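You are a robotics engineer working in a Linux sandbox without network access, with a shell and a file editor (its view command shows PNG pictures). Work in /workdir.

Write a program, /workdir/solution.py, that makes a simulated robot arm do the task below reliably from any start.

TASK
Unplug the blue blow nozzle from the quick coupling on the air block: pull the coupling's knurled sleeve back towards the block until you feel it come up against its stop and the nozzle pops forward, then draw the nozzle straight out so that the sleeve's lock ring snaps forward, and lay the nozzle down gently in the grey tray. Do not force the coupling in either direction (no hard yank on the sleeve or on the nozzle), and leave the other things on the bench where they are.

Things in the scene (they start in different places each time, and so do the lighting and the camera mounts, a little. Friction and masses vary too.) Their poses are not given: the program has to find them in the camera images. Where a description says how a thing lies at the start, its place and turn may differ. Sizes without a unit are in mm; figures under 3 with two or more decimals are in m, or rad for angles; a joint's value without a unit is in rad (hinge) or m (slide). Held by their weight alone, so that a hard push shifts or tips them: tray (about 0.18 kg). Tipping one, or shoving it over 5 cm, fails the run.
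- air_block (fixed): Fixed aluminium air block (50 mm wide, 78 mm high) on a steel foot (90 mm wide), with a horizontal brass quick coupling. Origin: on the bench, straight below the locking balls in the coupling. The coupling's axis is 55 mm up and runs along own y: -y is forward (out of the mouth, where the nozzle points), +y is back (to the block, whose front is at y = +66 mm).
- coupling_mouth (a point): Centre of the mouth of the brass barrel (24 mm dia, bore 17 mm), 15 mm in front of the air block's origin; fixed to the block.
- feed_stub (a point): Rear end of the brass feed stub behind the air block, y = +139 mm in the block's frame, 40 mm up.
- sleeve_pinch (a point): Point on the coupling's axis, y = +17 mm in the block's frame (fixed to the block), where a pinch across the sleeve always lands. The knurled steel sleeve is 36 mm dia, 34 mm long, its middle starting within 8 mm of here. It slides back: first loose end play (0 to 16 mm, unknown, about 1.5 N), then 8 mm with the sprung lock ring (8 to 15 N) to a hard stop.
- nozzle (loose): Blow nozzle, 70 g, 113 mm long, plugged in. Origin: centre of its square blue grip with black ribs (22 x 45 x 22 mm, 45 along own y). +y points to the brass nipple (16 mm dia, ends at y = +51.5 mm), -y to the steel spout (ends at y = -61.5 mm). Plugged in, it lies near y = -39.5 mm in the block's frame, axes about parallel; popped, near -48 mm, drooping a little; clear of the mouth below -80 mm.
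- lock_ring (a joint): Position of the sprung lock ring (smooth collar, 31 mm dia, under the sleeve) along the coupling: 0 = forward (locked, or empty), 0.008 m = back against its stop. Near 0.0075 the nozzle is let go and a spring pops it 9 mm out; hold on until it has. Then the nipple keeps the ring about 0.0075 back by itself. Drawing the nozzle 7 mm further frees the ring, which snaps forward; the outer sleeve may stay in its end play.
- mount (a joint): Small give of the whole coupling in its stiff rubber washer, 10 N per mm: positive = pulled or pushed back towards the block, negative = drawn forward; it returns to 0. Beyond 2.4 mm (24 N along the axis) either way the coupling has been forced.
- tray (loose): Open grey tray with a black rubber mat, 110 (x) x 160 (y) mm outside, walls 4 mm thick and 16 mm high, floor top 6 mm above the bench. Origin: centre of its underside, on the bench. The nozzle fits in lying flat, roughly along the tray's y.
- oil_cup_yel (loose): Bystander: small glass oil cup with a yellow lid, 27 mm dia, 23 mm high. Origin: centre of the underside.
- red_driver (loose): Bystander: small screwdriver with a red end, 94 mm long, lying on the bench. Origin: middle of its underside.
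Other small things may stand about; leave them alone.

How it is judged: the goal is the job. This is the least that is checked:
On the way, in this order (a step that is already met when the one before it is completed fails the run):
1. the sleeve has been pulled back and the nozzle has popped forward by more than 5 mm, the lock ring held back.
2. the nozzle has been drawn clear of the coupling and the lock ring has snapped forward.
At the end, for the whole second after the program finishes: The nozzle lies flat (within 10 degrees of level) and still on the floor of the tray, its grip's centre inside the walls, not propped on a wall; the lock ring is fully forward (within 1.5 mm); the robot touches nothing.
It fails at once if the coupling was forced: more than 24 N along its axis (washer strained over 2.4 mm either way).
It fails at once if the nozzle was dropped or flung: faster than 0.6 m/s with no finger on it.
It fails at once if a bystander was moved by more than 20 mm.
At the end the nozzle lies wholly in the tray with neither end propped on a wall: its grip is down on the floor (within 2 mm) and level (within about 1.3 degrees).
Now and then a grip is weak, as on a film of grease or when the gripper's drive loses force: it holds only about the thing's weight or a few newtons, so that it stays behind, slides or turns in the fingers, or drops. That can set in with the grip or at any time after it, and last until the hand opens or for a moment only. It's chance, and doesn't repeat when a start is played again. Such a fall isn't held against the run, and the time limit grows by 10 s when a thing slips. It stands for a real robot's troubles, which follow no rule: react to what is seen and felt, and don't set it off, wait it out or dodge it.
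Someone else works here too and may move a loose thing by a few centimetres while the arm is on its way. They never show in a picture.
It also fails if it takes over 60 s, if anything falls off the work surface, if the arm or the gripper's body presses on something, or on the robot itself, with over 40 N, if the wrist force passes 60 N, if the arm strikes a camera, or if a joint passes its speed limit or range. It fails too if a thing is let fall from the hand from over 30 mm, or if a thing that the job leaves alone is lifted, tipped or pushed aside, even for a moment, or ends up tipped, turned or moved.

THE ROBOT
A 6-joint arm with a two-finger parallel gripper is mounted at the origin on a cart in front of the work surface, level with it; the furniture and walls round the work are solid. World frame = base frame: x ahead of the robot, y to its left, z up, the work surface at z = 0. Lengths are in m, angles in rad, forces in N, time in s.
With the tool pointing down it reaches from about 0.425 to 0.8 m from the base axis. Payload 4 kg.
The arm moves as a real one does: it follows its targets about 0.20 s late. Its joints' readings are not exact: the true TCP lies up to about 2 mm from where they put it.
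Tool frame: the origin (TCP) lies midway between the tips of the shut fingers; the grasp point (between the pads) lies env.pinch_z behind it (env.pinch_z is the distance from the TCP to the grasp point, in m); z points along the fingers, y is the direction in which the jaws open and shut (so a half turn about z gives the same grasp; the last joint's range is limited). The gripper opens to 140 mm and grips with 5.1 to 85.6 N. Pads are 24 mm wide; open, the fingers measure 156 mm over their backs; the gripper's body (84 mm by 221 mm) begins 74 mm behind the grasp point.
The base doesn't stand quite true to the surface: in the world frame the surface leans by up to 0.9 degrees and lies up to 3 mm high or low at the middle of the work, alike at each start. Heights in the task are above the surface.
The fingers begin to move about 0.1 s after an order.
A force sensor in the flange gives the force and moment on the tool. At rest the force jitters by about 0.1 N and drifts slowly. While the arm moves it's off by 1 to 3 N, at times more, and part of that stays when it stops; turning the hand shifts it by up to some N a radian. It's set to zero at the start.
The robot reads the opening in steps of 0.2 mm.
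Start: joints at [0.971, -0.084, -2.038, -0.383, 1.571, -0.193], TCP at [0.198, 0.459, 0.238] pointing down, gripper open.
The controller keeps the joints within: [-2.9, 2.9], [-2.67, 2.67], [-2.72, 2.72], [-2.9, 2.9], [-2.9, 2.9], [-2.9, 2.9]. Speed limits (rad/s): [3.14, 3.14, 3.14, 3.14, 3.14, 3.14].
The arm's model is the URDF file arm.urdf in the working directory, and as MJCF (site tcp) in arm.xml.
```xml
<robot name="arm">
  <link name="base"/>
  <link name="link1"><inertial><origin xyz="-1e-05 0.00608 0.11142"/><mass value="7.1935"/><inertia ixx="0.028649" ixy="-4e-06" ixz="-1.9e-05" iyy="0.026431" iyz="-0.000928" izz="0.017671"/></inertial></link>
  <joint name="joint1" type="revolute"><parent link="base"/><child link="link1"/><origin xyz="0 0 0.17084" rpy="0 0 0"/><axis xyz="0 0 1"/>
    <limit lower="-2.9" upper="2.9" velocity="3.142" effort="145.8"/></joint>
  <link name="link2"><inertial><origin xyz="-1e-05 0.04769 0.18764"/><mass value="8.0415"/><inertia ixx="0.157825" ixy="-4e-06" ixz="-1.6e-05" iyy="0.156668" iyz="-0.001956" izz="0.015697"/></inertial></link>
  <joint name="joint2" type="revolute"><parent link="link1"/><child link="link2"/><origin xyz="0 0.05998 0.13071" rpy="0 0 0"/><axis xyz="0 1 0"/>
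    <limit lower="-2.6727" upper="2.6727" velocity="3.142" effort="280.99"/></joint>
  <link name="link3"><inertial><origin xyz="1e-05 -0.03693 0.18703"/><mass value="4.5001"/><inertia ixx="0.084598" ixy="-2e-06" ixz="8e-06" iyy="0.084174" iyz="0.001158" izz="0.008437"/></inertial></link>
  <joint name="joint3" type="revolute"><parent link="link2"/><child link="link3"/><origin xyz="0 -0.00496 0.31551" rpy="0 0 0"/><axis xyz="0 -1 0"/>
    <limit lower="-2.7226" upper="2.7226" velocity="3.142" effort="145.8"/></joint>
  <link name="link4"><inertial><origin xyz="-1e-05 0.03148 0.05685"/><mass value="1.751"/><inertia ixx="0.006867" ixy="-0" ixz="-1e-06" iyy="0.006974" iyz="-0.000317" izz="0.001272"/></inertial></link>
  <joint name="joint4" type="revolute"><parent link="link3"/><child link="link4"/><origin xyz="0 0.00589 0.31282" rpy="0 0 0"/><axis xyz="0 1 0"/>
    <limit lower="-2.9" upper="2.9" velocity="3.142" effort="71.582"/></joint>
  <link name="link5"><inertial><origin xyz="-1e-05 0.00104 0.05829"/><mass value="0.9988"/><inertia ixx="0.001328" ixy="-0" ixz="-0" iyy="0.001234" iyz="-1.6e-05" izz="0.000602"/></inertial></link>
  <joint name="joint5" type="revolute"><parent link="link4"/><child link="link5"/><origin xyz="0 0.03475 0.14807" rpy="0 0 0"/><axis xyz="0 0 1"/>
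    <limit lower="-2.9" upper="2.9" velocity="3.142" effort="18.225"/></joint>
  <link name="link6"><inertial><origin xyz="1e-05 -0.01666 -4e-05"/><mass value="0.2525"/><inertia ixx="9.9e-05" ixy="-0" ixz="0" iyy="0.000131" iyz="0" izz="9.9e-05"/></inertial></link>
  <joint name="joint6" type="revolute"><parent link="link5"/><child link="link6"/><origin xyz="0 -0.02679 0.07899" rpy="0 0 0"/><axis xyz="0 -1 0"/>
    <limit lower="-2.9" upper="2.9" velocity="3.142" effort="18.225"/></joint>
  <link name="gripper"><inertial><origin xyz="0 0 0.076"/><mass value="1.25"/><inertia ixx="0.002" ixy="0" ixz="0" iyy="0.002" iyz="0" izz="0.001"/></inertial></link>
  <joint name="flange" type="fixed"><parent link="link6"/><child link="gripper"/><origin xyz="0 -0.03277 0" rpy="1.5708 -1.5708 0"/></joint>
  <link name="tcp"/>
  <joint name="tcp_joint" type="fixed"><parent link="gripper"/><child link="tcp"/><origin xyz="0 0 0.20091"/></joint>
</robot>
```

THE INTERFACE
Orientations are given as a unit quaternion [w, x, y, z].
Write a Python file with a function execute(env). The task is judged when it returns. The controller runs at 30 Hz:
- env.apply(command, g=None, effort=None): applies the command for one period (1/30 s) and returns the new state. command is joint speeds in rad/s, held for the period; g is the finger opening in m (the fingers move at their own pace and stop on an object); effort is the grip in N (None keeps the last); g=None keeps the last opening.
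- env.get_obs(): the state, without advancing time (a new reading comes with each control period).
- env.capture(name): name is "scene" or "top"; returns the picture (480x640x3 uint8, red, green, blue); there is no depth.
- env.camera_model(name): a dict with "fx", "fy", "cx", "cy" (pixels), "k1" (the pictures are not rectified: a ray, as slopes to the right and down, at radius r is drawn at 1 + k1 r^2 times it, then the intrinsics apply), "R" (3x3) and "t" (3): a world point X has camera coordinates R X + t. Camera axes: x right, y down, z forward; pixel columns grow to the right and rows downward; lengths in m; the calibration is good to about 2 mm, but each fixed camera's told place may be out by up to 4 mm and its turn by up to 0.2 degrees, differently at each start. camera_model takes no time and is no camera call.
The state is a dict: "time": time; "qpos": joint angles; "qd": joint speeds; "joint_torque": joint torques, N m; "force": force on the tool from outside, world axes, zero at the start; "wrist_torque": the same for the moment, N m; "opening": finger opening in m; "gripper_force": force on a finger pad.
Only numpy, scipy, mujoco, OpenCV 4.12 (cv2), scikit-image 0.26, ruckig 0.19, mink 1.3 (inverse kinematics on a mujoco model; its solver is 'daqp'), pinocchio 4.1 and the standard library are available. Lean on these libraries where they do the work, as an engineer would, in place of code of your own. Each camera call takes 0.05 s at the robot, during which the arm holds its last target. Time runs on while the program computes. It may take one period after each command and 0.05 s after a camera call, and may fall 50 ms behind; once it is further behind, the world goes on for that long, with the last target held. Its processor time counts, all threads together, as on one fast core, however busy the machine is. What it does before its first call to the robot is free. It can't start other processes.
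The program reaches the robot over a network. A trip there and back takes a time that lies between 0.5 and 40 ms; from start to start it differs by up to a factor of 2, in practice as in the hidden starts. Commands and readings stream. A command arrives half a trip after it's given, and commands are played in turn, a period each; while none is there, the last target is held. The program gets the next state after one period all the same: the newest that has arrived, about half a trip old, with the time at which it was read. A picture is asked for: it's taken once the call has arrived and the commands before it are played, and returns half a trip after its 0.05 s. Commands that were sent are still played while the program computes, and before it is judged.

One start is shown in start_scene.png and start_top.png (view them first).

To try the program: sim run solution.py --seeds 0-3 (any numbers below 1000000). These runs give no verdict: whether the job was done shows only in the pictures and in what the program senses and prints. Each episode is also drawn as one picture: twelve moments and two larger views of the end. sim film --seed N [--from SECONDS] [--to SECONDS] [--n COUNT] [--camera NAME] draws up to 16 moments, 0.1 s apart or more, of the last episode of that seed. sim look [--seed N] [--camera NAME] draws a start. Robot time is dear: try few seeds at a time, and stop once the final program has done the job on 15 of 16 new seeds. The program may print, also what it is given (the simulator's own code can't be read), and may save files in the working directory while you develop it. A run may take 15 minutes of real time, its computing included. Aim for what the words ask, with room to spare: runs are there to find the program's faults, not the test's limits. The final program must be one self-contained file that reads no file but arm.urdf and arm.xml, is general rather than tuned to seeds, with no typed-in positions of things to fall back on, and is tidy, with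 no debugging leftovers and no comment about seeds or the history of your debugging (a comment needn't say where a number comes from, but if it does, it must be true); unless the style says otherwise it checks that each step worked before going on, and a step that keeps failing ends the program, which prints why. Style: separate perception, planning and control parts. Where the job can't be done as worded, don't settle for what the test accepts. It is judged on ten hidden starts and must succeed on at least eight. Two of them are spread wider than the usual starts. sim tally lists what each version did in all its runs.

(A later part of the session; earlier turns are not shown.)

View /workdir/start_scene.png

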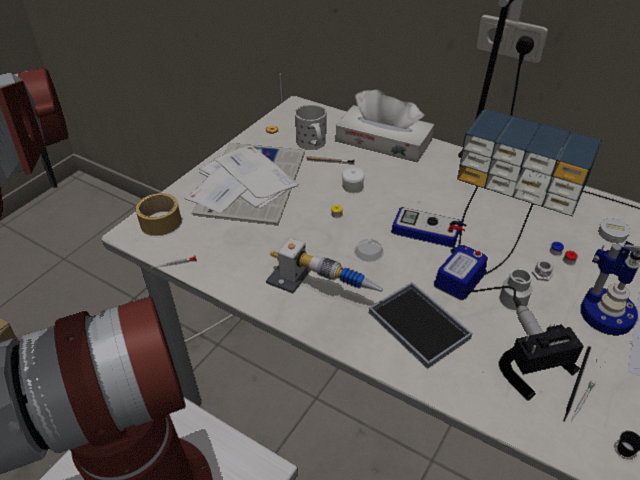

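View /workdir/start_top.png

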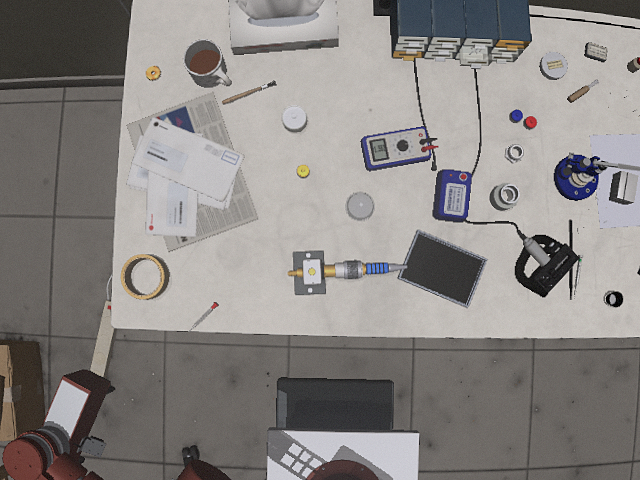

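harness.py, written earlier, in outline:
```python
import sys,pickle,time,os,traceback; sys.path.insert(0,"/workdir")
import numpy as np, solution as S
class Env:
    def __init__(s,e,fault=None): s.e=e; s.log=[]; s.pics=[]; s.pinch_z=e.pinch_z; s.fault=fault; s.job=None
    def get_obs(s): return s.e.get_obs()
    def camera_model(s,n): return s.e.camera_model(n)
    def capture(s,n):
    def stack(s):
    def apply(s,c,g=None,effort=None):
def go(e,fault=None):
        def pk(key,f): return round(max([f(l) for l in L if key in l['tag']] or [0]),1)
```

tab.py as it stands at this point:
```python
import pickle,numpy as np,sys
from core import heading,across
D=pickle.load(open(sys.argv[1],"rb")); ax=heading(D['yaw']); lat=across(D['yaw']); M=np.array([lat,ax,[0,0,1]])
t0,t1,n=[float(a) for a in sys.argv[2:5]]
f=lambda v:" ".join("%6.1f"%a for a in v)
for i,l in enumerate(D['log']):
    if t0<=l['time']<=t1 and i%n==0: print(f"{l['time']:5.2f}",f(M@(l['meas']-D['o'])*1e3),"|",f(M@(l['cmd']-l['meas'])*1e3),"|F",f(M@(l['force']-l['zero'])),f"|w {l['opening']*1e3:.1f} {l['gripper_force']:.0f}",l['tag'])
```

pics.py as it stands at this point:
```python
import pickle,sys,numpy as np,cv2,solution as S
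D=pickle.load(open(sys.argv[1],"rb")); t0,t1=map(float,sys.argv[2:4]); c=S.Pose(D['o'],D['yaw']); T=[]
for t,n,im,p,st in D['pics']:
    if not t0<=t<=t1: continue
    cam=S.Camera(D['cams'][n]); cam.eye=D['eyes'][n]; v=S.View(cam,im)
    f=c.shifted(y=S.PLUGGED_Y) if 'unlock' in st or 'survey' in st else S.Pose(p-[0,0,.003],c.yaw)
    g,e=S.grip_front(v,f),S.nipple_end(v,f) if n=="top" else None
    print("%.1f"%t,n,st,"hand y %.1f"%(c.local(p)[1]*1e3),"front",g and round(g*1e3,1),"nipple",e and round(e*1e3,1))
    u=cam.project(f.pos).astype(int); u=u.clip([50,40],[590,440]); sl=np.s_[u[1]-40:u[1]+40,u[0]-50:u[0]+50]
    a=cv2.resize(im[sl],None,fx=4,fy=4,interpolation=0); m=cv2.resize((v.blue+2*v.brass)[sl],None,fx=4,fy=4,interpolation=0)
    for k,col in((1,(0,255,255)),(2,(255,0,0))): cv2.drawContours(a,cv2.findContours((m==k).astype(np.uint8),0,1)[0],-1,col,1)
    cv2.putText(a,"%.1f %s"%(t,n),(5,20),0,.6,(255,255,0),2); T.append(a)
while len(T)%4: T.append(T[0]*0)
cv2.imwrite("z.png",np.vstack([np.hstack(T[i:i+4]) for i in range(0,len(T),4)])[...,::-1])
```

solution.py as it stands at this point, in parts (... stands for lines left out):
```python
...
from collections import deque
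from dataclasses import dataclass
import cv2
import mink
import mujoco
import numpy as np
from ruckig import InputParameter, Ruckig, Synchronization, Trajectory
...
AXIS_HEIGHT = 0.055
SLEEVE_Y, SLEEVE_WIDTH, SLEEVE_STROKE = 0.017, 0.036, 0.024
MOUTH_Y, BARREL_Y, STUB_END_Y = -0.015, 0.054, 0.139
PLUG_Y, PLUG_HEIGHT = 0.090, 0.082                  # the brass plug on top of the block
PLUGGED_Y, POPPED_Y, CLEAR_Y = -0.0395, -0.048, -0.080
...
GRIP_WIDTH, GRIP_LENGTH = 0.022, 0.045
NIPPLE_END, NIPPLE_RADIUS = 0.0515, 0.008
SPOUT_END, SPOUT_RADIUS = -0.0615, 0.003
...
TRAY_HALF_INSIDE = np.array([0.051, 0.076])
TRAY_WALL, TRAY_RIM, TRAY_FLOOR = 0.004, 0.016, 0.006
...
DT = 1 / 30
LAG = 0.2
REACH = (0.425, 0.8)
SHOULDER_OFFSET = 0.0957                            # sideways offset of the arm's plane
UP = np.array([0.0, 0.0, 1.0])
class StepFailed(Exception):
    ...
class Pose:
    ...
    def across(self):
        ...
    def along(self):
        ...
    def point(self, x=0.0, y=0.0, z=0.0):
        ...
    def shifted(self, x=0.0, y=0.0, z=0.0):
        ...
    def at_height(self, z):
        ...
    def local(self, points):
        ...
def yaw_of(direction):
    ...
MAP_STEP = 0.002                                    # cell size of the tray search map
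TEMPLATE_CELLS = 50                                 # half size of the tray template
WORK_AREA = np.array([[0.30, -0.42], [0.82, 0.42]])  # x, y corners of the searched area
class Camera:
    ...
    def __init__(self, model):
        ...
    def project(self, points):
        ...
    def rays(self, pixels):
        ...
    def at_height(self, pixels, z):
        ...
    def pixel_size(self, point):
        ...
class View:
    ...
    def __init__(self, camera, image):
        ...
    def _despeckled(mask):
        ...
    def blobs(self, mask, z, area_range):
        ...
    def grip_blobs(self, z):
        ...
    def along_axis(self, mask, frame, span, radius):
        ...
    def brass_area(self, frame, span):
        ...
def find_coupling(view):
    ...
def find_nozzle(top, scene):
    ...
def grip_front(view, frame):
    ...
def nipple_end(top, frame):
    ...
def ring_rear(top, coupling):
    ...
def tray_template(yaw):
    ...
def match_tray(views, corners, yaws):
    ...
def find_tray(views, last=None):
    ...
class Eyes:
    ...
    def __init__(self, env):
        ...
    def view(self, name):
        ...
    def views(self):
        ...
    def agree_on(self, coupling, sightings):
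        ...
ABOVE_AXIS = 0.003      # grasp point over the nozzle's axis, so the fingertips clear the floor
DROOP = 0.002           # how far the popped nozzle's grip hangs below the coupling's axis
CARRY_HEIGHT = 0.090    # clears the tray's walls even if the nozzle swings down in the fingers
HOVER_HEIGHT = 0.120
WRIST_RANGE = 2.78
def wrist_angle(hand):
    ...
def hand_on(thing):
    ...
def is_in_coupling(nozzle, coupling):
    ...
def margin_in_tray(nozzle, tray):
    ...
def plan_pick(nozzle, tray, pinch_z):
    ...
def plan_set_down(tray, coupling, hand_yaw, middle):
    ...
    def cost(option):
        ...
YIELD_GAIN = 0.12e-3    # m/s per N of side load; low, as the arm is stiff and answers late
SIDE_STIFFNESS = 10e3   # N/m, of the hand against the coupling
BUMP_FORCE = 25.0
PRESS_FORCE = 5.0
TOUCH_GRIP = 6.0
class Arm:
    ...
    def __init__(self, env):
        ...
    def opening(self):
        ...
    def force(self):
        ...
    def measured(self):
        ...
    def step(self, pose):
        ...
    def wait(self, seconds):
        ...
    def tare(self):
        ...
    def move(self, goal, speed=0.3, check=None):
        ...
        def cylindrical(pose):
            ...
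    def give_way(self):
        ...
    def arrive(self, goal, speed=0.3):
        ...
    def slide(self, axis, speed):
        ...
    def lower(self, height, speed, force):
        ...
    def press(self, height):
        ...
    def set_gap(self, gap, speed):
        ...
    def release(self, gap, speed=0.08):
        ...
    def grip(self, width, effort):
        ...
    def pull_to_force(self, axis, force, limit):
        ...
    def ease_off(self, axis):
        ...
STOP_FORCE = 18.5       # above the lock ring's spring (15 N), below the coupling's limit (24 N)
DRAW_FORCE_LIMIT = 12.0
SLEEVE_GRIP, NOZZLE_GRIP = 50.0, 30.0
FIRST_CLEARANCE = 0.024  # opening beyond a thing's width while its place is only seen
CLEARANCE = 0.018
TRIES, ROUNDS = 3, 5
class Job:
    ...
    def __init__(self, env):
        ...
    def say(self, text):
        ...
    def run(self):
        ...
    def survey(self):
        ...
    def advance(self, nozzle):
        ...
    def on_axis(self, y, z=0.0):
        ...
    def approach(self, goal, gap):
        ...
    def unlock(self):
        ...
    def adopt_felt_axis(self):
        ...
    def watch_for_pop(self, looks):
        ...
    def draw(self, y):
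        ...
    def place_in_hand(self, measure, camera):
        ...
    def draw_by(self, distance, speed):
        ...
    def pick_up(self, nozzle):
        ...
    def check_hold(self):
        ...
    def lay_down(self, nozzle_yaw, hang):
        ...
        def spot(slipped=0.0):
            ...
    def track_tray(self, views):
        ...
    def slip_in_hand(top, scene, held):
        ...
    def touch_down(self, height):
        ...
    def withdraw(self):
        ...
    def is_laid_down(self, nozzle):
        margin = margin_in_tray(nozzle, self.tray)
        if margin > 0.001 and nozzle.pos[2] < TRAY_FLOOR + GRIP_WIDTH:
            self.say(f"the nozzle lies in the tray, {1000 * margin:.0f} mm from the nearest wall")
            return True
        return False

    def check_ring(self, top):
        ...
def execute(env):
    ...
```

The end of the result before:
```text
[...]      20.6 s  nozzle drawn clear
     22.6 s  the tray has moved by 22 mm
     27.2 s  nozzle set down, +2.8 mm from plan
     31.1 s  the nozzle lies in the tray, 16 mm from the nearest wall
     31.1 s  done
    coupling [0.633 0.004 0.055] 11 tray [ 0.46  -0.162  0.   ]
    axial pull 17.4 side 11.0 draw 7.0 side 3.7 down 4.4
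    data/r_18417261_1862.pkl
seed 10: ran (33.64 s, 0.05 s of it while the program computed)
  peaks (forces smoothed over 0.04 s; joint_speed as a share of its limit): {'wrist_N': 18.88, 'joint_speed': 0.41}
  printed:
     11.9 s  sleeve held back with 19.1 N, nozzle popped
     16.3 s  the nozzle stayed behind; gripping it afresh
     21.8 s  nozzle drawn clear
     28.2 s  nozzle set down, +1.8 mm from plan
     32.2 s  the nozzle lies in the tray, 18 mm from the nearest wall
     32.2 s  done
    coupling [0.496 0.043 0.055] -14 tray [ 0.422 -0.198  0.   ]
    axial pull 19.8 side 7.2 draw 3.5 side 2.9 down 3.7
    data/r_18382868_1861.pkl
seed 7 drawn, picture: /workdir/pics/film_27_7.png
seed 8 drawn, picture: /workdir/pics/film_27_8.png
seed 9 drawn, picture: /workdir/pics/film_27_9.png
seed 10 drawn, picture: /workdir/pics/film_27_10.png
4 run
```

```bash
cd /workdir; cat > f_drop.py <<'E'
import sys; sys.path.insert(0,"/workdir")
from harness import *
def make(dist,sleeve=False):
    st={}
    def fault(env,stack,g,eff):
        a=env.job.arm; t=a.obs['time']
        if sleeve and 'pull_to_force' in stack and 'sl' not in st and -a.force@env.job.coupling.along>11: st['sl']=1; print("inject sleeve slip",t)
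        if st.get('sl')==1:
            if g>0.03: st['sl']=2
            else: return 0.0348,eff
        if 't' not in st and 'lay_down' in stack and np.linalg.norm((a.measured().pos-env.job.tray.pos)[:2])<dist: st['t']=t; print("inject drop",t)
        if 't' in st and t-st['t']<.3: return .024,eff
        return g,eff
    return fault
E
echo 'import sys; sys.path.insert(0,"/workdir")
from f_drop import *
def execute(e): go(e,make(.15,True))' > f1.py
echo 'import sys; sys.path.insert(0,"/workdir")
from f_drop import *
def execute(e): go(e,make(.085))' > f2.py
sim run f1.py --seeds 11; sim run f2.py --seeds 12-13
```

```text
seed 11: ran (44.46 s, 0.07 s of it while the program computed)
  peaks (forces smoothed over 0.04 s; joint_speed as a share of its limit): {'wrist_N': 15.69, 'joint_speed': 0.42}
  printed:
    inject sleeve slip 8.2333
     10.9 s  sleeve held back with 1.8 N, nozzle popped
     15.3 s  the nozzle stayed behind; gripping it afresh
     20.9 s  nozzle drawn clear
    inject drop 22.225
     22.9 s  the nozzle slipped out of the fingers; looking again
     33.0 s  nozzle gripped where it lay
     39.0 s  nozzle set down, +1.9 mm from plan
     43.1 s  the nozzle lies in the tray, 15 mm from the nearest wall
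     43.1 s  done
    coupling [0.493 0.058 0.055] -19 tray [ 0.444 -0.242  0.   ]
    axial pull 13.8 side 16.1 draw 3.6 side 3.3 down 3.0
    data/r_18600898_1977.pkl
seed 11 drawn, picture: /workdir/pics/film_28_11.png
1 run
seed 12: ran (41.24 s, 0.05 s of it while the program computed)
  peaks (forces smoothed over 0.04 s; joint_speed as a share of its limit): {'wrist_N': 18.95, 'joint_speed': 0.42}
  printed:
     11.6 s  sleeve held back with 19.1 N, nozzle popped
     17.5 s  nozzle drawn clear
    inject drop 18.8083
     19.5 s  the nozzle slipped out of the fingers; looking again
     29.3 s  nozzle gripped where it lay
     36.1 s  nozzle set down, +0.1 mm from plan
     39.8 s  the nozzle lies in the tray, 19 mm from the nearest wall
     39.8 s  done
    coupling [0.46  0.107 0.055] -13 tray [ 0.514 -0.124  0.   ]
    axial pull 19.7 side 14.8 draw 5.6 side 5.5 down 4.5
    data/r_18744144_2011.pkl
seed 13: ran (40.29 s)
  peaks (forces smoothed over 0.04 s; joint_speed as a share of its limit): {'wrist_N': 18.66, 'joint_speed': 0.34}; upsets: ['tray was moved 32 mm at 1.8 s']
  printed:
     11.8 s  sleeve held back with 18.9 N, nozzle popped
     17.6 s  nozzle drawn clear
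    inject drop 18.8583
     19.5 s  the tray has moved by 33 mm
     19.6 s  the nozzle slipped out of the fingers; looking again
     29.4 s  nozzle gripped where it lay
     35.1 s  nozzle set down, +3.4 mm from plan
     38.9 s  the nozzle lies in the tray, 18 mm from the nearest wall
     38.9 s  done
    coupling [0.649 0.051 0.055] -10 tray [ 0.474 -0.138  0.   ]
    axial pull 19.5 side 8.6 draw 4.7 side 4.4 down 3.8
    data/r_18743507_2012.pkl
seed 12 drawn, picture: /workdir/pics/film_30_12.png
seed 13 drawn, picture: /workdir/pics/film_30_13.png
2 run
```

```bash
cd /workdir; python tab.py data/r_18600898_1977.pkl 7.8 10.6 3 | cut -c1-135; cat > ends.py <<'E'
import pickle,sys,numpy as np,cv2,solution as S
T=[]
for f in sys.argv[1:]:
    D=pickle.load(open(f,"rb")); P=[p for p in D['pics'] if p[4]==['views','view']]
    for a,b in zip(P[::2],P[1::2]):
        vs=[]
        for p in(a,b):
            c=S.Camera(D['cams'][p[1]]); c.eye=D['eyes'][p[1]]; vs.append(S.View(c,p[2]))
        n=S.find_nozzle(*vs); t=S.find_tray(vs); r=[]
        print(f,round(a[0],1),n and (n.pos.round(4),round(np.degrees(n.yaw)),round(S.margin_in_tray(n,t),4),S.plan_pick(n,t,.0115).pos[2].round(4)))
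        for p,v in zip((a,b),vs):
            u=v.camera.project((n or t).pos).astype(int).clip(60,[580,420]); im=cv2.resize(p[2][u[1]-50:u[1]+50,u[0]-55:u[0]+55],None,fx=3,fy=3,interpolation=cv2.INTER_CUBIC)
            if n:
              for y in(S.NIPPLE_END,0,S.SPOUT_END): cv2.circle(im,tuple(((v.camera.project(n.point(y=y))-u+[55.5,50.5])*3).astype(int)),3,(255,0,0),-1)
            r.append(im)
        T.append(np.vstack(r))
while len(T)%6: T.append(T[0]*0)
cv2.imwrite("z.png",np.vstack([np.hstack(T[i:i+6]) for i in range(0,len(T),6)])[...,::-1])
E
python ends.py data/r_18600898_1977.pkl data/r_18744144_2011.pkl data/r_18743507_2012.pkl
```

View /workdir/z.png

```text
 7.80    0.1   23.1   -0.5 |   -0.0    4.9    1.3 |F    0.0  -10.3    4.2 |w 34.4 50 unlock/pull_to_force/slide
 7.90    0.1   23.7   -0.5 |   -0.0    5.1    1.3 |F   -0.2  -10.4    3.6 |w 34.4 50 unlock/pull_to_force/slide
 8.00    0.1   24.4   -0.5 |   -0.0    5.1    1.3 |F    0.3  -10.0    3.4 |w 34.4 50 unlock/pull_to_force/slide
 8.10    0.1   25.2   -0.5 |   -0.0    5.1    1.4 |F    0.7  -10.1    3.4 |w 34.4 50 unlock/pull_to_force/slide
 8.20    0.1   25.6   -0.5 |   -0.0    5.4    1.4 |F    0.3  -11.1    3.8 |w 34.4 50 unlock/pull_to_force/slide
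 8.30    0.1   26.1   -0.5 |   -0.1    5.6    1.5 |F   -0.6  -12.5    4.9 |w 34.4 50 unlock/pull_to_force/slide
 8.40    0.1   26.5   -0.5 |   -0.1    5.7    1.6 |F   -1.1  -13.2    5.2 |w 34.4 50 unlock/pull_to_force/slide
 8.50    0.1   26.8   -0.5 |   -0.1    5.8    1.6 |F    0.1  -13.2    2.9 |w 34.6 11 unlock/pull_to_force/slide
 8.60   -0.0   30.1   -0.1 |    0.1    3.3    1.2 |F    3.6   -3.3   -1.0 |w 34.8 2 unlock/pull_to_force/slide
 8.70    0.0   31.6    0.3 |    0.1    2.8    0.8 |F    3.4   -3.5   -0.6 |w 34.8 2 unlock/pull_to_force/slide
 8.80   -0.0   32.6    0.5 |    0.1    2.8    0.7 |F    3.4   -3.8   -0.3 |w 34.8 2 unlock/pull_to_force/slide
 8.90   -0.0   33.8    0.6 |    0.2    2.7    0.5 |F    3.5   -3.7   -0.5 |w 34.8 2 unlock/pull_to_force/slide
 9.00   -0.0   34.9    0.6 |    0.2    2.5    0.5 |F    3.8   -3.8   -0.3 |w 34.8 2 unlock/pull_to_force/slide
 9.10   -0.0   36.0    0.6 |    0.3    2.4    0.5 |F    3.5   -4.2   -0.2 |w 34.8 2 unlock/pull_to_force/slide
 9.20   -0.0   37.1    0.6 |    0.3    2.3    0.5 |F    3.6   -4.0    0.2 |w 34.8 2 unlock/pull_to_force/slide
 9.30   -0.0   38.1    0.6 |    0.4    2.3    0.5 |F    3.3   -3.3    0.1 |w 34.8 2 unlock/pull_to_force/slide
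 9.40   -0.0   39.2    0.6 |    0.4    2.3    0.5 |F    3.0   -2.8   -0.0 |w 34.8 2 unlock/pull_to_force/slide
 9.50   -0.0   40.2    0.6 |    0.4    2.2    0.5 |F    3.2   -3.3   -0.5 |w 34.8 1 unlock/pull_to_force/slide
 9.60   -0.0   41.2    0.6 |    0.5    2.2    0.5 |F    2.7   -2.8   -0.0 |w 34.8 1 unlock/pull_to_force/slide
 9.70   -0.0   42.3    0.5 |    0.5    2.2    0.5 |F    2.7   -3.0    0.1 |w 34.8 1 unlock/pull_to_force/slide
 9.80    0.0   43.3    0.5 |    0.5    2.1    0.5 |F    2.2   -2.7    0.3 |w 34.8 1 unlock/pull_to_force/slide
 9.90    0.0   44.3    0.5 |    0.5    2.1    0.5 |F    1.8   -3.0    0.2 |w 34.8 1 unlock/pull_to_force/slide
10.00    0.0   45.4    0.5 |    0.5    2.1    0.6 |F    1.7   -2.2   -0.3 |w 34.8 1 unlock/pull_to_force/slide
10.10    0.0   46.4    0.5 |    0.6    1.4    0.6 |F    1.9   -1.6    0.1 |w 34.8 1 unlock/watch_for_pop/slide
10.20    0.0   47.3    0.5 |    0.6    0.5    0.6 |F    2.0   -2.2    0.3 |w 34.8 1 unlock/watch_for_pop/slide
10.30    0.1   47.7    0.6 |    0.5    0.1    0.6 |F    2.1   -1.9    0.5 |w 34.8 1 unlock/watch_for_pop/slide
10.50    0.1   47.8    0.5 |    0.5   -0.1    0.6 |F    1.5   -1.3    0.2 |w 34.8 1 unlock/release/set_gap
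10.60   -0.1   48.2    0.5 |    0.7   -0.5    0.6 |F    0.1    0.2   -0.2 |w 37.7 0 unlock/release/set_gap
data/r_18600898_1977.pkl 26.6 (array([ 0.4552, -0.1419,  0.0215]), -9, np.float64(-0.076), np.float64(0.0285))
data/r_18600898_1977.pkl 43.1 (array([ 0.4425, -0.2412,  0.0172]), 6, np.float64(0.0154), np.float64(0.02))
data/r_18744144_2011.pkl 23.0 (array([ 0.5373, -0.1166,  0.0172]), 13, np.float64(-0.0036), np.float64(0.0285))
data/r_18744144_2011.pkl 39.8 (array([ 0.515 , -0.1197,  0.0171]), -18, np.float64(0.0189), np.float64(0.02))
data/r_18743507_2012.pkl 23.1 (array([ 0.4706, -0.087 ,  0.0211]), -42, np.float64(-0.0216), np.float64(0.0285))
data/r_18743507_2012.pkl 38.9 (array([ 0.4752, -0.1317,  0.0178]), -17, np.float64(0.0179), np.float64(0.02))
```

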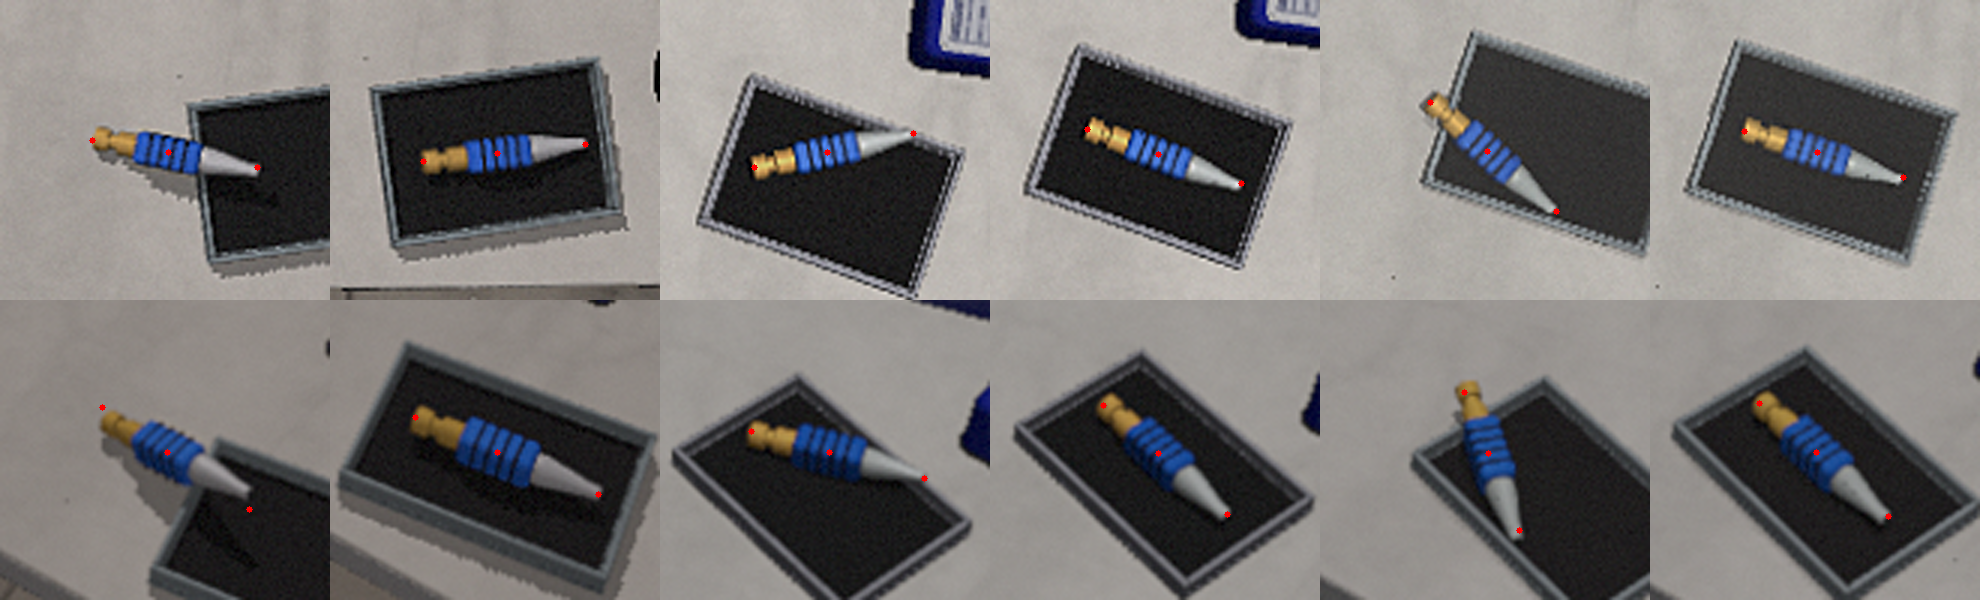

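```bash
cd /workdir; sed -i 's/if margin > 0.001 and/if margin > 0.003 and/' solution.py; cat > f3.py <<'E'
import sys; sys.path.insert(0,"/workdir")
from harness import *
def execute(e):
    st={}
    orig=S.Job.place_in_hand
    S.Job.place_in_hand=lambda s,m,c: None if c=="scene" and st.get('d')!=2 else orig(s,m,c)
    def fault(env,stack,g,eff):
        a=env.job.arm
        if 'pull_to_force' in stack and 'sl' not in st: st['sl']=1
        if st.get('sl')==1:
            if g>0.03: st['sl']=2
            else: return 0.0352,eff
        if 'draw_by' in stack and 'd' not in st: st['d']=1
        if st.get('d')==1:
            if env.job.coupling.local(a.measured().pos)[1]<-.082: st['d']=2
            else: return .0228,eff
        return g,eff
    go(e,fault)
E
cat > f4.py <<'E'
import sys; sys.path.insert(0,"/workdir")
from harness import *
import mink
from scipy.spatial.transform import Rotation as Rot
TILT=float(open("/workdir/tilt.txt").read())
def execute(e):
    st=dict(t=0.,want=0.)
    def step(self,pose):
        self.pose=pose; st['t']+=np.clip(st['want']-st['t'],-.015,.015)
        R=Rot.from_rotvec(pose.across*st['t']).as_matrix()@np.column_stack([pose.along,pose.across,-S.UP])
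        self.task.set_target(mink.SE3.from_rotation_and_translation(mink.SO3.from_matrix(R),pose.pos+R[:,2]*self.env.pinch_z))
        v=mink.solve_ik(self.target,[self.task],S.DT,"daqp",1e-8,limits=self.limits); self.target.integrate_inplace(v,S.DT)
        self.obs=self.env.apply(v,self.gap,self.effort); self.forces.append(self.obs["force"])
    S.Arm.step=step
    d,l=S.Job.draw,S.Job.lay_down
    def draw(s,y):
        s.arm.move(s.on_axis(y,.001),.12); st['want']=np.radians(TILT); s.arm.wait(2.3); d(s,y)
        s.arm.move(s.arm.pose.shifted(y=-.02,z=.03),.1); st['want']=0.; s.arm.wait(2.3)
    S.Job.draw=draw
    go(e)
E
echo 45 > tilt.txt; sim run f3.py --seeds 14; sim run f4.py --seeds 15
```

```text
seed 14: ran (36.76 s)
  peaks (forces smoothed over 0.04 s; joint_speed as a share of its limit): {'wrist_N': 18.81, 'joint_speed': 0.46}
  printed:
     10.0 s  the fingers slid on the sleeve; gripping it afresh
     17.4 s  sleeve held back with 19.2 N, nozzle popped
     25.5 s  nozzle drawn clear
     31.7 s  nozzle set down, +2.7 mm from plan
     35.4 s  the nozzle lies in the tray, 18 mm from the nearest wall
     35.4 s  done
    coupling [0.445 0.    0.055] 15 tray [ 0.578 -0.036  0.   ]
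    axial pull 19.3 side 14.4 draw 5.1 side 4.0 down 2.8
    data/r_18942299_2101.pkl
seed 14 drawn, picture: /workdir/pics/film_31_14.png
1 run
seed 15: ran (69.06 s)
  peaks (forces smoothed over 0.04 s; joint_speed as a share of its limit): {'wrist_N': 19.4, 'joint_speed': 0.58}
  printed:
     12.4 s  sleeve held back with 18.8 N, nozzle popped
     20.1 s  the fingers slid off the nozzle's grip; looking again
     33.5 s  nozzle drawn clear
     40.2 s  the nozzle touches early; letting it settle level
     46.4 s  nozzle set down, +0.7 mm from plan
     57.4 s  nozzle gripped where it lay
     63.7 s  nozzle set down, +0.2 mm from plan
     67.7 s  the nozzle lies in the tray, 19 mm from the nearest wall
     67.7 s  done
    coupling [0.585 0.126 0.055] -18 tray [ 0.444 -0.192  0.   ]
    axial pull 19.1 side 11.6 draw 3.2 side 5.8 down 5.2
    data/r_19316962_2120.pkl
seed 15 drawn, picture: /workdir/pics/film_32_15.png
1 run
```

```bash
cd /workdir; python tab.py data/r_18942299_2101.pkl 19.5 25.6 6 | cut -c1-135; echo;  python tab.py data/r_19316962_2120.pkl 17 21 6 | cut -c1-135;  python tab.py data/r_19316962_2120.pkl 39 48 6 | cut -c1-135; python pics.py data/r_19316962_2120.pkl 13 51; sim film --seed 15 --from 37 --to 50 --n 12
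```

View /workdir/z.png

```text
19.53   -0.3  -47.9    0.5 |    0.3   -0.1    0.5 |F   -0.1    0.1    0.1 |w 29.6 0 draw/grip/set_gap
19.73   -0.3  -47.9    0.5 |    0.3   -0.1    0.5 |F   -0.0    0.2    0.3 |w 22.0 6 draw/grip/wait
19.93   -0.3  -47.9    0.5 |    0.3   -0.1    0.5 |F   -0.2    0.0    0.1 |w 22.0 6 draw/grip/slide
20.13   -0.3  -47.9    0.5 |    0.3   -0.1    0.5 |F   -0.1   -0.2    0.1 |w 21.8 22 draw/grip/slide
20.33   -0.3  -47.9    0.5 |    0.3   -1.3    0.5 |F   -0.1   -0.0    0.2 |w 21.8 30 draw/draw_by/slide
20.53   -0.3  -49.0    0.5 |    0.2   -2.6    0.5 |F   -0.1   -0.0    0.0 |w 22.8 0 draw/draw_by/slide
20.73   -0.3  -51.2    0.5 |    0.3   -2.8    0.5 |F    0.3    0.5   -0.0 |w 22.8 0 draw/draw_by/slide
20.93   -0.3  -53.6    0.5 |    0.3   -2.8    0.5 |F   -0.2    0.1    0.2 |w 22.8 0 draw/draw_by/slide
21.13   -0.3  -56.0    0.5 |    0.3   -2.8    0.5 |F   -0.0    0.3    0.2 |w 22.8 0 draw/draw_by/slide
21.33   -0.3  -58.3    0.5 |    0.3   -2.9    0.5 |F    0.1   -0.0    0.1 |w 22.8 0 draw/draw_by/slide
21.53   -0.3  -60.8    0.5 |    0.3   -1.6    0.5 |F   -0.3   -0.2    0.5 |w 22.8 0 draw/draw_by/wait
21.73   -0.3  -62.0    0.5 |    0.3   -0.4    0.5 |F    0.3    0.5    0.2 |w 22.8 0 draw/draw_by/wait
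21.93   -0.3  -62.8    0.5 |    0.3   -4.6    0.5 |F    0.3    0.3   -0.0 |w 22.8 0 draw/draw_by/slide
22.13   -0.3  -66.9    0.5 |    0.3   -5.5    0.5 |F   -0.5   -0.2    0.1 |w 22.8 0 draw/draw_by/slide
22.33   -0.3  -71.7    0.5 |    0.3   -5.7    0.5 |F    0.3   -0.6    0.6 |w 22.8 0 draw/draw_by/slide
22.53   -0.3  -76.7    0.5 |    0.3   -5.7    0.5 |F    0.2    0.3    0.0 |w 22.8 0 draw/draw_by/slide
22.73   -0.3  -81.7    0.5 |    0.3   -5.7    0.5 |F    0.3    0.4   -0.2 |w 22.8 0 draw/draw_by/slide
22.93   -0.2  -85.8    0.2 |    0.2   -6.6    0.8 |F   -0.2    4.4    0.4 |w 20.5 30 draw/draw_by/slide
23.13   -0.6  -92.1    0.7 |    0.6   -1.1    0.4 |F   -0.7   -0.7   -0.6 |w 20.5 30 draw/draw_by/wait
23.38   -0.5  -93.2    0.5 |    0.5   -1.7    0.5 |F   -0.0   -0.1   -0.9 |w 20.5 30 draw/draw_by/slide
23.58   -0.4  -94.9    0.5 |    0.3   -5.0    0.5 |F    0.4   -0.1   -0.6 |w 20.5 30 draw/draw_by/slide
23.78   -0.3  -99.4    0.5 |    0.3   -5.5    0.5 |F   -0.2   -0.1   -0.6 |w 20.5 30 draw/draw_by/slide
23.98   -0.3 -104.3    0.5 |    0.3   -5.6    0.5 |F   -0.2   -0.0   -0.9 |w 20.5 30 draw/draw_by/slide
24.18   -0.3 -109.2    0.5 |    0.3   -5.7    0.5 |F   -0.3    0.3   -1.2 |w 20.5 30 draw/draw_by/slide
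24.38   -0.3 -114.2    0.4 |    0.3   -5.7    0.5 |F   -0.6    0.7   -0.7 |w 20.5 30 draw/draw_by/slide
24.58   -0.3 -119.2    0.4 |    0.3   -4.1    0.5 |F    0.0   -0.2   -0.9 |w 20.5 30 draw/draw_by/wait
24.78   -0.4 -122.4    0.4 |    0.3   -0.8    0.5 |F    0.0    0.2   -0.9 |w 20.5 30 draw/draw_by/wait
25.03   -0.3 -123.1    0.4 |    0.2   -4.3    0.5 |F    0.2    0.8   -0.9 |w 20.5 30 draw/draw_by/slide
25.23   -0.3 -126.9    0.4 |    0.2   -3.8    0.5 |F   -0.1    0.1   -0.8 |w 20.5 30 draw/draw_by/wait
25.43   -0.3 -130.0    0.4 |    0.3   -0.7    0.5 |F   -0.5    0.1   -1.4 |w 20.5 30 draw/draw_by/wait

17.03   -0.2  -48.0    0.6 |    0.2    0.0    0.4 |F    0.5   -0.1   -0.2 |w 22.0 6 draw/draw/grip/wait
17.23   -0.2  -48.0    0.6 |    0.2    0.0    0.4 |F    0.2   -0.4   -0.1 |w 22.0 11 draw/draw/grip/slide
17.48   -0.2  -48.0    0.6 |    0.2   -0.8    0.4 |F   -0.0   -0.2   -0.1 |w 22.0 11 draw/draw/draw_by/slide
17.68   -0.3  -48.6    0.4 |    0.3   -2.6    0.6 |F    1.3    1.2   -0.1 |w 22.0 11 draw/draw/draw_by/slide
17.88   -0.3  -50.9    0.4 |    0.4   -2.7    0.6 |F    0.6    1.2   -0.1 |w 22.0 11 draw/draw/draw_by/slide
18.08   -0.3  -53.3    0.5 |    0.4   -2.7    0.5 |F    0.3    1.2    0.3 |w 22.0 11 draw/draw/draw_by/slide
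18.28   -0.3  -55.7    0.5 |    0.4   -2.7    0.5 |F    0.3    1.2   -0.3 |w 22.0 11 draw/draw/draw_by/slide
18.48   -0.3  -58.1    0.5 |    0.4   -2.7    0.4 |F    0.2    1.2    0.3 |w 22.0 11 draw/draw/draw_by/slide
18.68   -0.3  -60.5    0.5 |    0.4   -1.9    0.5 |F    0.0    1.5   -0.0 |w 22.0 11 draw/draw/draw_by/wait
18.88   -0.2  -62.1    0.6 |    0.3   -0.3    0.4 |F   -0.7    1.1   -0.2 |w 22.0 11 draw/draw/draw_by/wait
19.13   -0.2  -62.6    0.5 |    0.3   -4.0    0.4 |F   -0.7    1.4   -0.4 |w 22.0 11 draw/draw/draw_by/slide
19.33   -0.2  -66.3    0.6 |    0.3   -5.3    0.4 |F   -1.1    1.7   -0.1 |w 22.0 11 draw/draw/draw_by/slide
19.53   -0.1  -71.1    0.6 |    0.2   -5.4    0.3 |F   -0.0    1.6   -0.4 |w 21.8 11 draw/draw/draw_by/slide
19.73   -0.1  -76.1    0.6 |    0.2   -5.5    0.3 |F   -0.7    1.0   -0.1 |w 21.8 11 draw/draw/draw_by/slide
19.93   -0.1  -81.1    0.6 |    0.2   -5.5    0.3 |F   -0.2    1.3   -0.2 |w 21.5 11 draw/draw/draw_by/slide
20.13   -0.2  -86.1    0.6 |    0.2   -5.4    0.4 |F   -0.9   -0.7    2.9 |w 12.9 29 draw/draw/draw_by/slide
20.33   -0.0  -90.5    0.6 |    0.1   -1.1    0.3 |F   -0.1   -0.6   -0.2 |w 18.3 0 withdraw/release/set_gap
20.53   -0.2  -91.8    0.3 |    0.3    0.3    0.7 |F    0.3   -0.0    0.2 |w 33.3 0 withdraw/release/wait
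20.73   -0.3  -91.7    0.4 |    0.3    0.1    1.5 |F   -0.0    0.0    0.2 |w 35.9 0 withdraw/move
20.93   -0.8  -91.6    2.2 |    0.8    0.1   21.8 |F   -0.3   -0.2   -1.0 |w 36.1 0 withdraw/move
39.09  -34.4 -347.8   28.8 |   -0.1    0.3   -8.5 |F    0.0    0.4    0.1 |w 22.2 30 lay_down/touch_down/lower
39.29  -34.5 -347.7   20.8 |    0.0    0.1   -8.5 |F    0.1    0.3   -0.3 |w 22.2 30 lay_down/touch_down/lower
39.49  -34.5 -347.6   12.8 |    0.0    0.1   -8.5 |F    0.5   -0.1    0.1 |w 22.2 30 lay_down/touch_down/lower
39.69  -34.5 -347.6    4.9 |   -0.0    0.0   -8.5 |F   -0.3   -0.6    0.3 |w 22.2 30 lay_down/touch_down/lower
39.89  -34.5 -347.6   -3.1 |   -0.0    0.0   -6.9 |F   -0.1   -0.1    0.8 |w 22.2 30 lay_down/touch_down/lower
40.09  -34.4 -347.7   -8.8 |   -0.1    0.2   -1.9 |F    1.4   -0.4    1.5 |w 22.2 6 lay_down/touch_down/lower
40.29  -34.1 -347.7   -9.6 |   -0.0   -0.0   -0.0 |F    1.1   -0.8    1.9 |w 22.0 6 lay_down/touch_down/press
40.49  -34.2 -347.7   -9.7 |    0.1   -0.3   -1.2 |F    1.1   -1.1    2.3 |w 22.0 6 lay_down/touch_down/press
40.69  -34.0 -348.0  -10.7 |    0.0   -0.3   -0.9 |F    0.8   -1.4    3.8 |w 22.0 6 lay_down/touch_down/press
40.89  -34.0 -348.1  -11.7 |    0.2   -0.5   -0.3 |F    1.2   -1.6    3.9 |w 22.0 6 lay_down/touch_down/press
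41.09  -34.0 -348.5  -12.2 |    0.2   -0.5   -0.2 |F    1.4   -1.3    3.6 |w 22.0 6 lay_down/touch_down/press
41.29  -33.8 -348.9  -12.7 |    0.2   -0.4   -0.4 |F    1.2   -1.2    3.6 |w 22.0 6 lay_down/touch_down/press
41.49  -33.7 -349.3  -13.3 |    0.2   -0.3   -0.3 |F    1.0   -1.0    3.6 |w 22.0 6 lay_down/touch_down/press
41.69  -33.8 -349.5  -13.9 |    0.4   -0.4   -0.2 |F    0.6   -0.9    3.5 |w 22.0 6 lay_down/touch_down/press
41.89  -33.6 -349.8  -14.4 |    0.3   -0.3   -0.2 |F    0.8   -1.2    3.8 |w 22.0 6 lay_down/touch_down/press
42.09  -33.5 -350.1  -14.9 |    0.3   -0.3   -0.3 |F    0.3   -0.8    3.4 |w 22.0 6 lay_down/touch_down/press
42.29  -33.4 -350.3  -15.5 |    0.3   -0.3   -0.4 |F    0.6   -1.3    3.3 |w 22.0 6 lay_down/touch_down/press
42.49  -33.3 -350.5  -16.2 |    0.3   -0.4   -0.4 |F    0.6   -1.1    3.1 |w 22.0 6 lay_down/touch_down/press
42.69  -33.2 -350.9  -16.8 |    0.2   -0.2   -0.5 |F    0.0   -0.8    3.6 |w 22.0 6 lay_down/touch_down/press
42.89  -33.1 -351.0  -17.5 |    0.2   -0.3   -0.4 |F    0.7   -1.0    3.1 |w 22.0 6 lay_down/touch_down/press
43.09  -33.0 -351.2  -18.2 |    0.2   -0.3   -0.5 |F    0.7   -1.1    2.9 |w 22.0 6 lay_down/touch_down/press
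43.29  -32.9 -351.4  -18.9 |    0.2   -0.3   -0.5 |F    0.7   -1.0    3.1 |w 22.0 6 lay_down/touch_down/press
43.49  -32.9 -351.7  -19.7 |    0.3   -0.4   -0.5 |F    0.3   -1.4    2.9 |w 22.0 6 lay_down/touch_down/press
43.69  -32.8 -351.9  -20.5 |    0.3   -0.3   -0.5 |F    0.3   -1.0    3.0 |w 22.0 6 lay_down/touch_down/press
43.89  -32.7 -352.2  -21.2 |    0.2   -0.3   -0.6 |F    0.6   -0.8    2.6 |w 22.0 6 lay_down/touch_down/press
44.09  -32.6 -352.4  -22.1 |    0.2   -0.3   -0.8 |F    1.0   -0.8    2.4 |w 22.0 6 lay_down/touch_down/press
44.29  -32.5 -352.6  -23.1 |    0.2   -0.3   -0.8 |F    0.4   -1.2    2.5 |w 22.0 6 lay_down/touch_down/press
44.49  -32.4 -352.8  -24.1 |    0.2   -0.3   -0.8 |F    0.6   -0.8    2.2 |w 22.0 6 lay_down/touch_down/press
44.69  -32.4 -353.0  -25.2 |    0.2   -0.3   -0.8 |F    0.8   -0.7    2.6 |w 22.0 6 lay_down/touch_down/press
44.89  -32.3 -353.3  -26.2 |    0.2   -0.3   -0.8 |F    1.1   -1.1    2.5 |w 22.0 6 lay_down/touch_down/press
45.09  -32.2 -353.5  -27.2 |    0.3   -0.3   -0.9 |F    1.3   -1.3    2.0 |w 22.0 6 lay_down/touch_down/press
45.29  -32.1 -353.8  -28.3 |    0.3   -0.3   -0.9 |F    0.9   -1.1    1.9 |w 22.0 6 lay_down/touch_down/press
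45.49  -32.0 -354.0  -29.4 |    0.3   -0.3   -0.9 |F    0.5   -1.2    2.1 |w 22.0 6 lay_down/touch_down/press
45.69  -31.9 -354.3  -30.5 |    0.2   -0.2   -0.8 |F    0.7   -1.1    2.3 |w 22.0 6 lay_down/touch_down/press
45.89  -31.8 -354.5  -31.6 |    0.2   -0.3   -0.9 |F    1.0   -1.3    2.6 |w 22.0 6 lay_down/touch_down/press
46.09  -31.7 -354.7  -32.7 |    0.2   -0.3   -0.9 |F    0.8   -0.8    2.4 |w 22.0 6 lay_down/touch_down/press
46.29  -31.7 -355.0  -33.8 |    0.2   -0.3   -0.9 |F    0.5   -0.4    1.8 |w 22.0 6 lay_down/touch_down/press
46.49  -31.5 -355.3  -34.8 |    0.1    0.0   -0.4 |F    1.4    0.6    0.5 |w 22.6 0 lay_down/release/set_gap
46.69  -31.8 -355.0  -35.7 |    0.4   -0.3    0.5 |F   -0.0   -0.1    0.6 |w 28.1 0 lay_down/release/set_gap
46.89  -31.7 -355.1  -35.6 |    0.3   -0.2    0.4 |F    0.2   -0.2    0.5 |w 34.0 0 lay_down/release/wait
47.09  -31.6 -355.2  -35.5 |    0.2   -0.1    0.7 |F   -0.1   -0.1    0.4 |w 36.1 0 withdraw/move
47.29  -31.8 -355.2  -35.0 |    0.4   -0.0   17.5 |F    0.4   -0.5   -0.7 |w 36.1 0 withdraw/move
47.49  -31.9 -355.2  -18.2 |    0.5   -0.0   39.8 |F   -0.6    0.2   -0.5 |w 36.1 0 withdraw/move
47.69  -31.7 -355.2   16.9 |    0.3   -0.0   40.1 |F    0.1    0.2   -0.4 |w 36.1 0 withdraw/move
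47.89  -30.7 -355.5   51.2 |   -0.7    0.2   13.8 |F    0.3   -0.1    1.5 |w 36.1 0 withdraw/move
17.4 scene ['draw', 'draw', 'place_in_hand', 'view'] hand y -48.0 front None nipple None
18.9 scene ['draw', 'draw', 'place_in_hand', 'view'] hand y -62.2 front None nipple None
23.3 top ['views', 'view'] hand y 194.7 front None nipple None
23.3 scene ['views', 'view'] hand y 194.7 front None nipple None
30.4 scene ['draw', 'draw', 'place_in_hand', 'view'] hand y -48.0 front None nipple None
32.0 scene ['draw', 'draw', 'place_in_hand', 'view'] hand y -62.2 front None nipple None
33.5 top ['draw', 'draw', 'place_in_hand', 'view'] hand y -92.9 front 0.8 nipple 0.2
38.4 top ['lay_down', 'views', 'view'] hand y -348.8 front 31.1 nipple -9.5
38.4 scene ['lay_down', 'views', 'view'] hand y -348.8 front 1.3 nipple None
50.4 top ['views', 'view'] hand y 193.4 front None nipple None
50.4 scene ['views', 'view'] hand y 193.4 front None nipple None
picture: /workdir/pics/part_0_15.png
```

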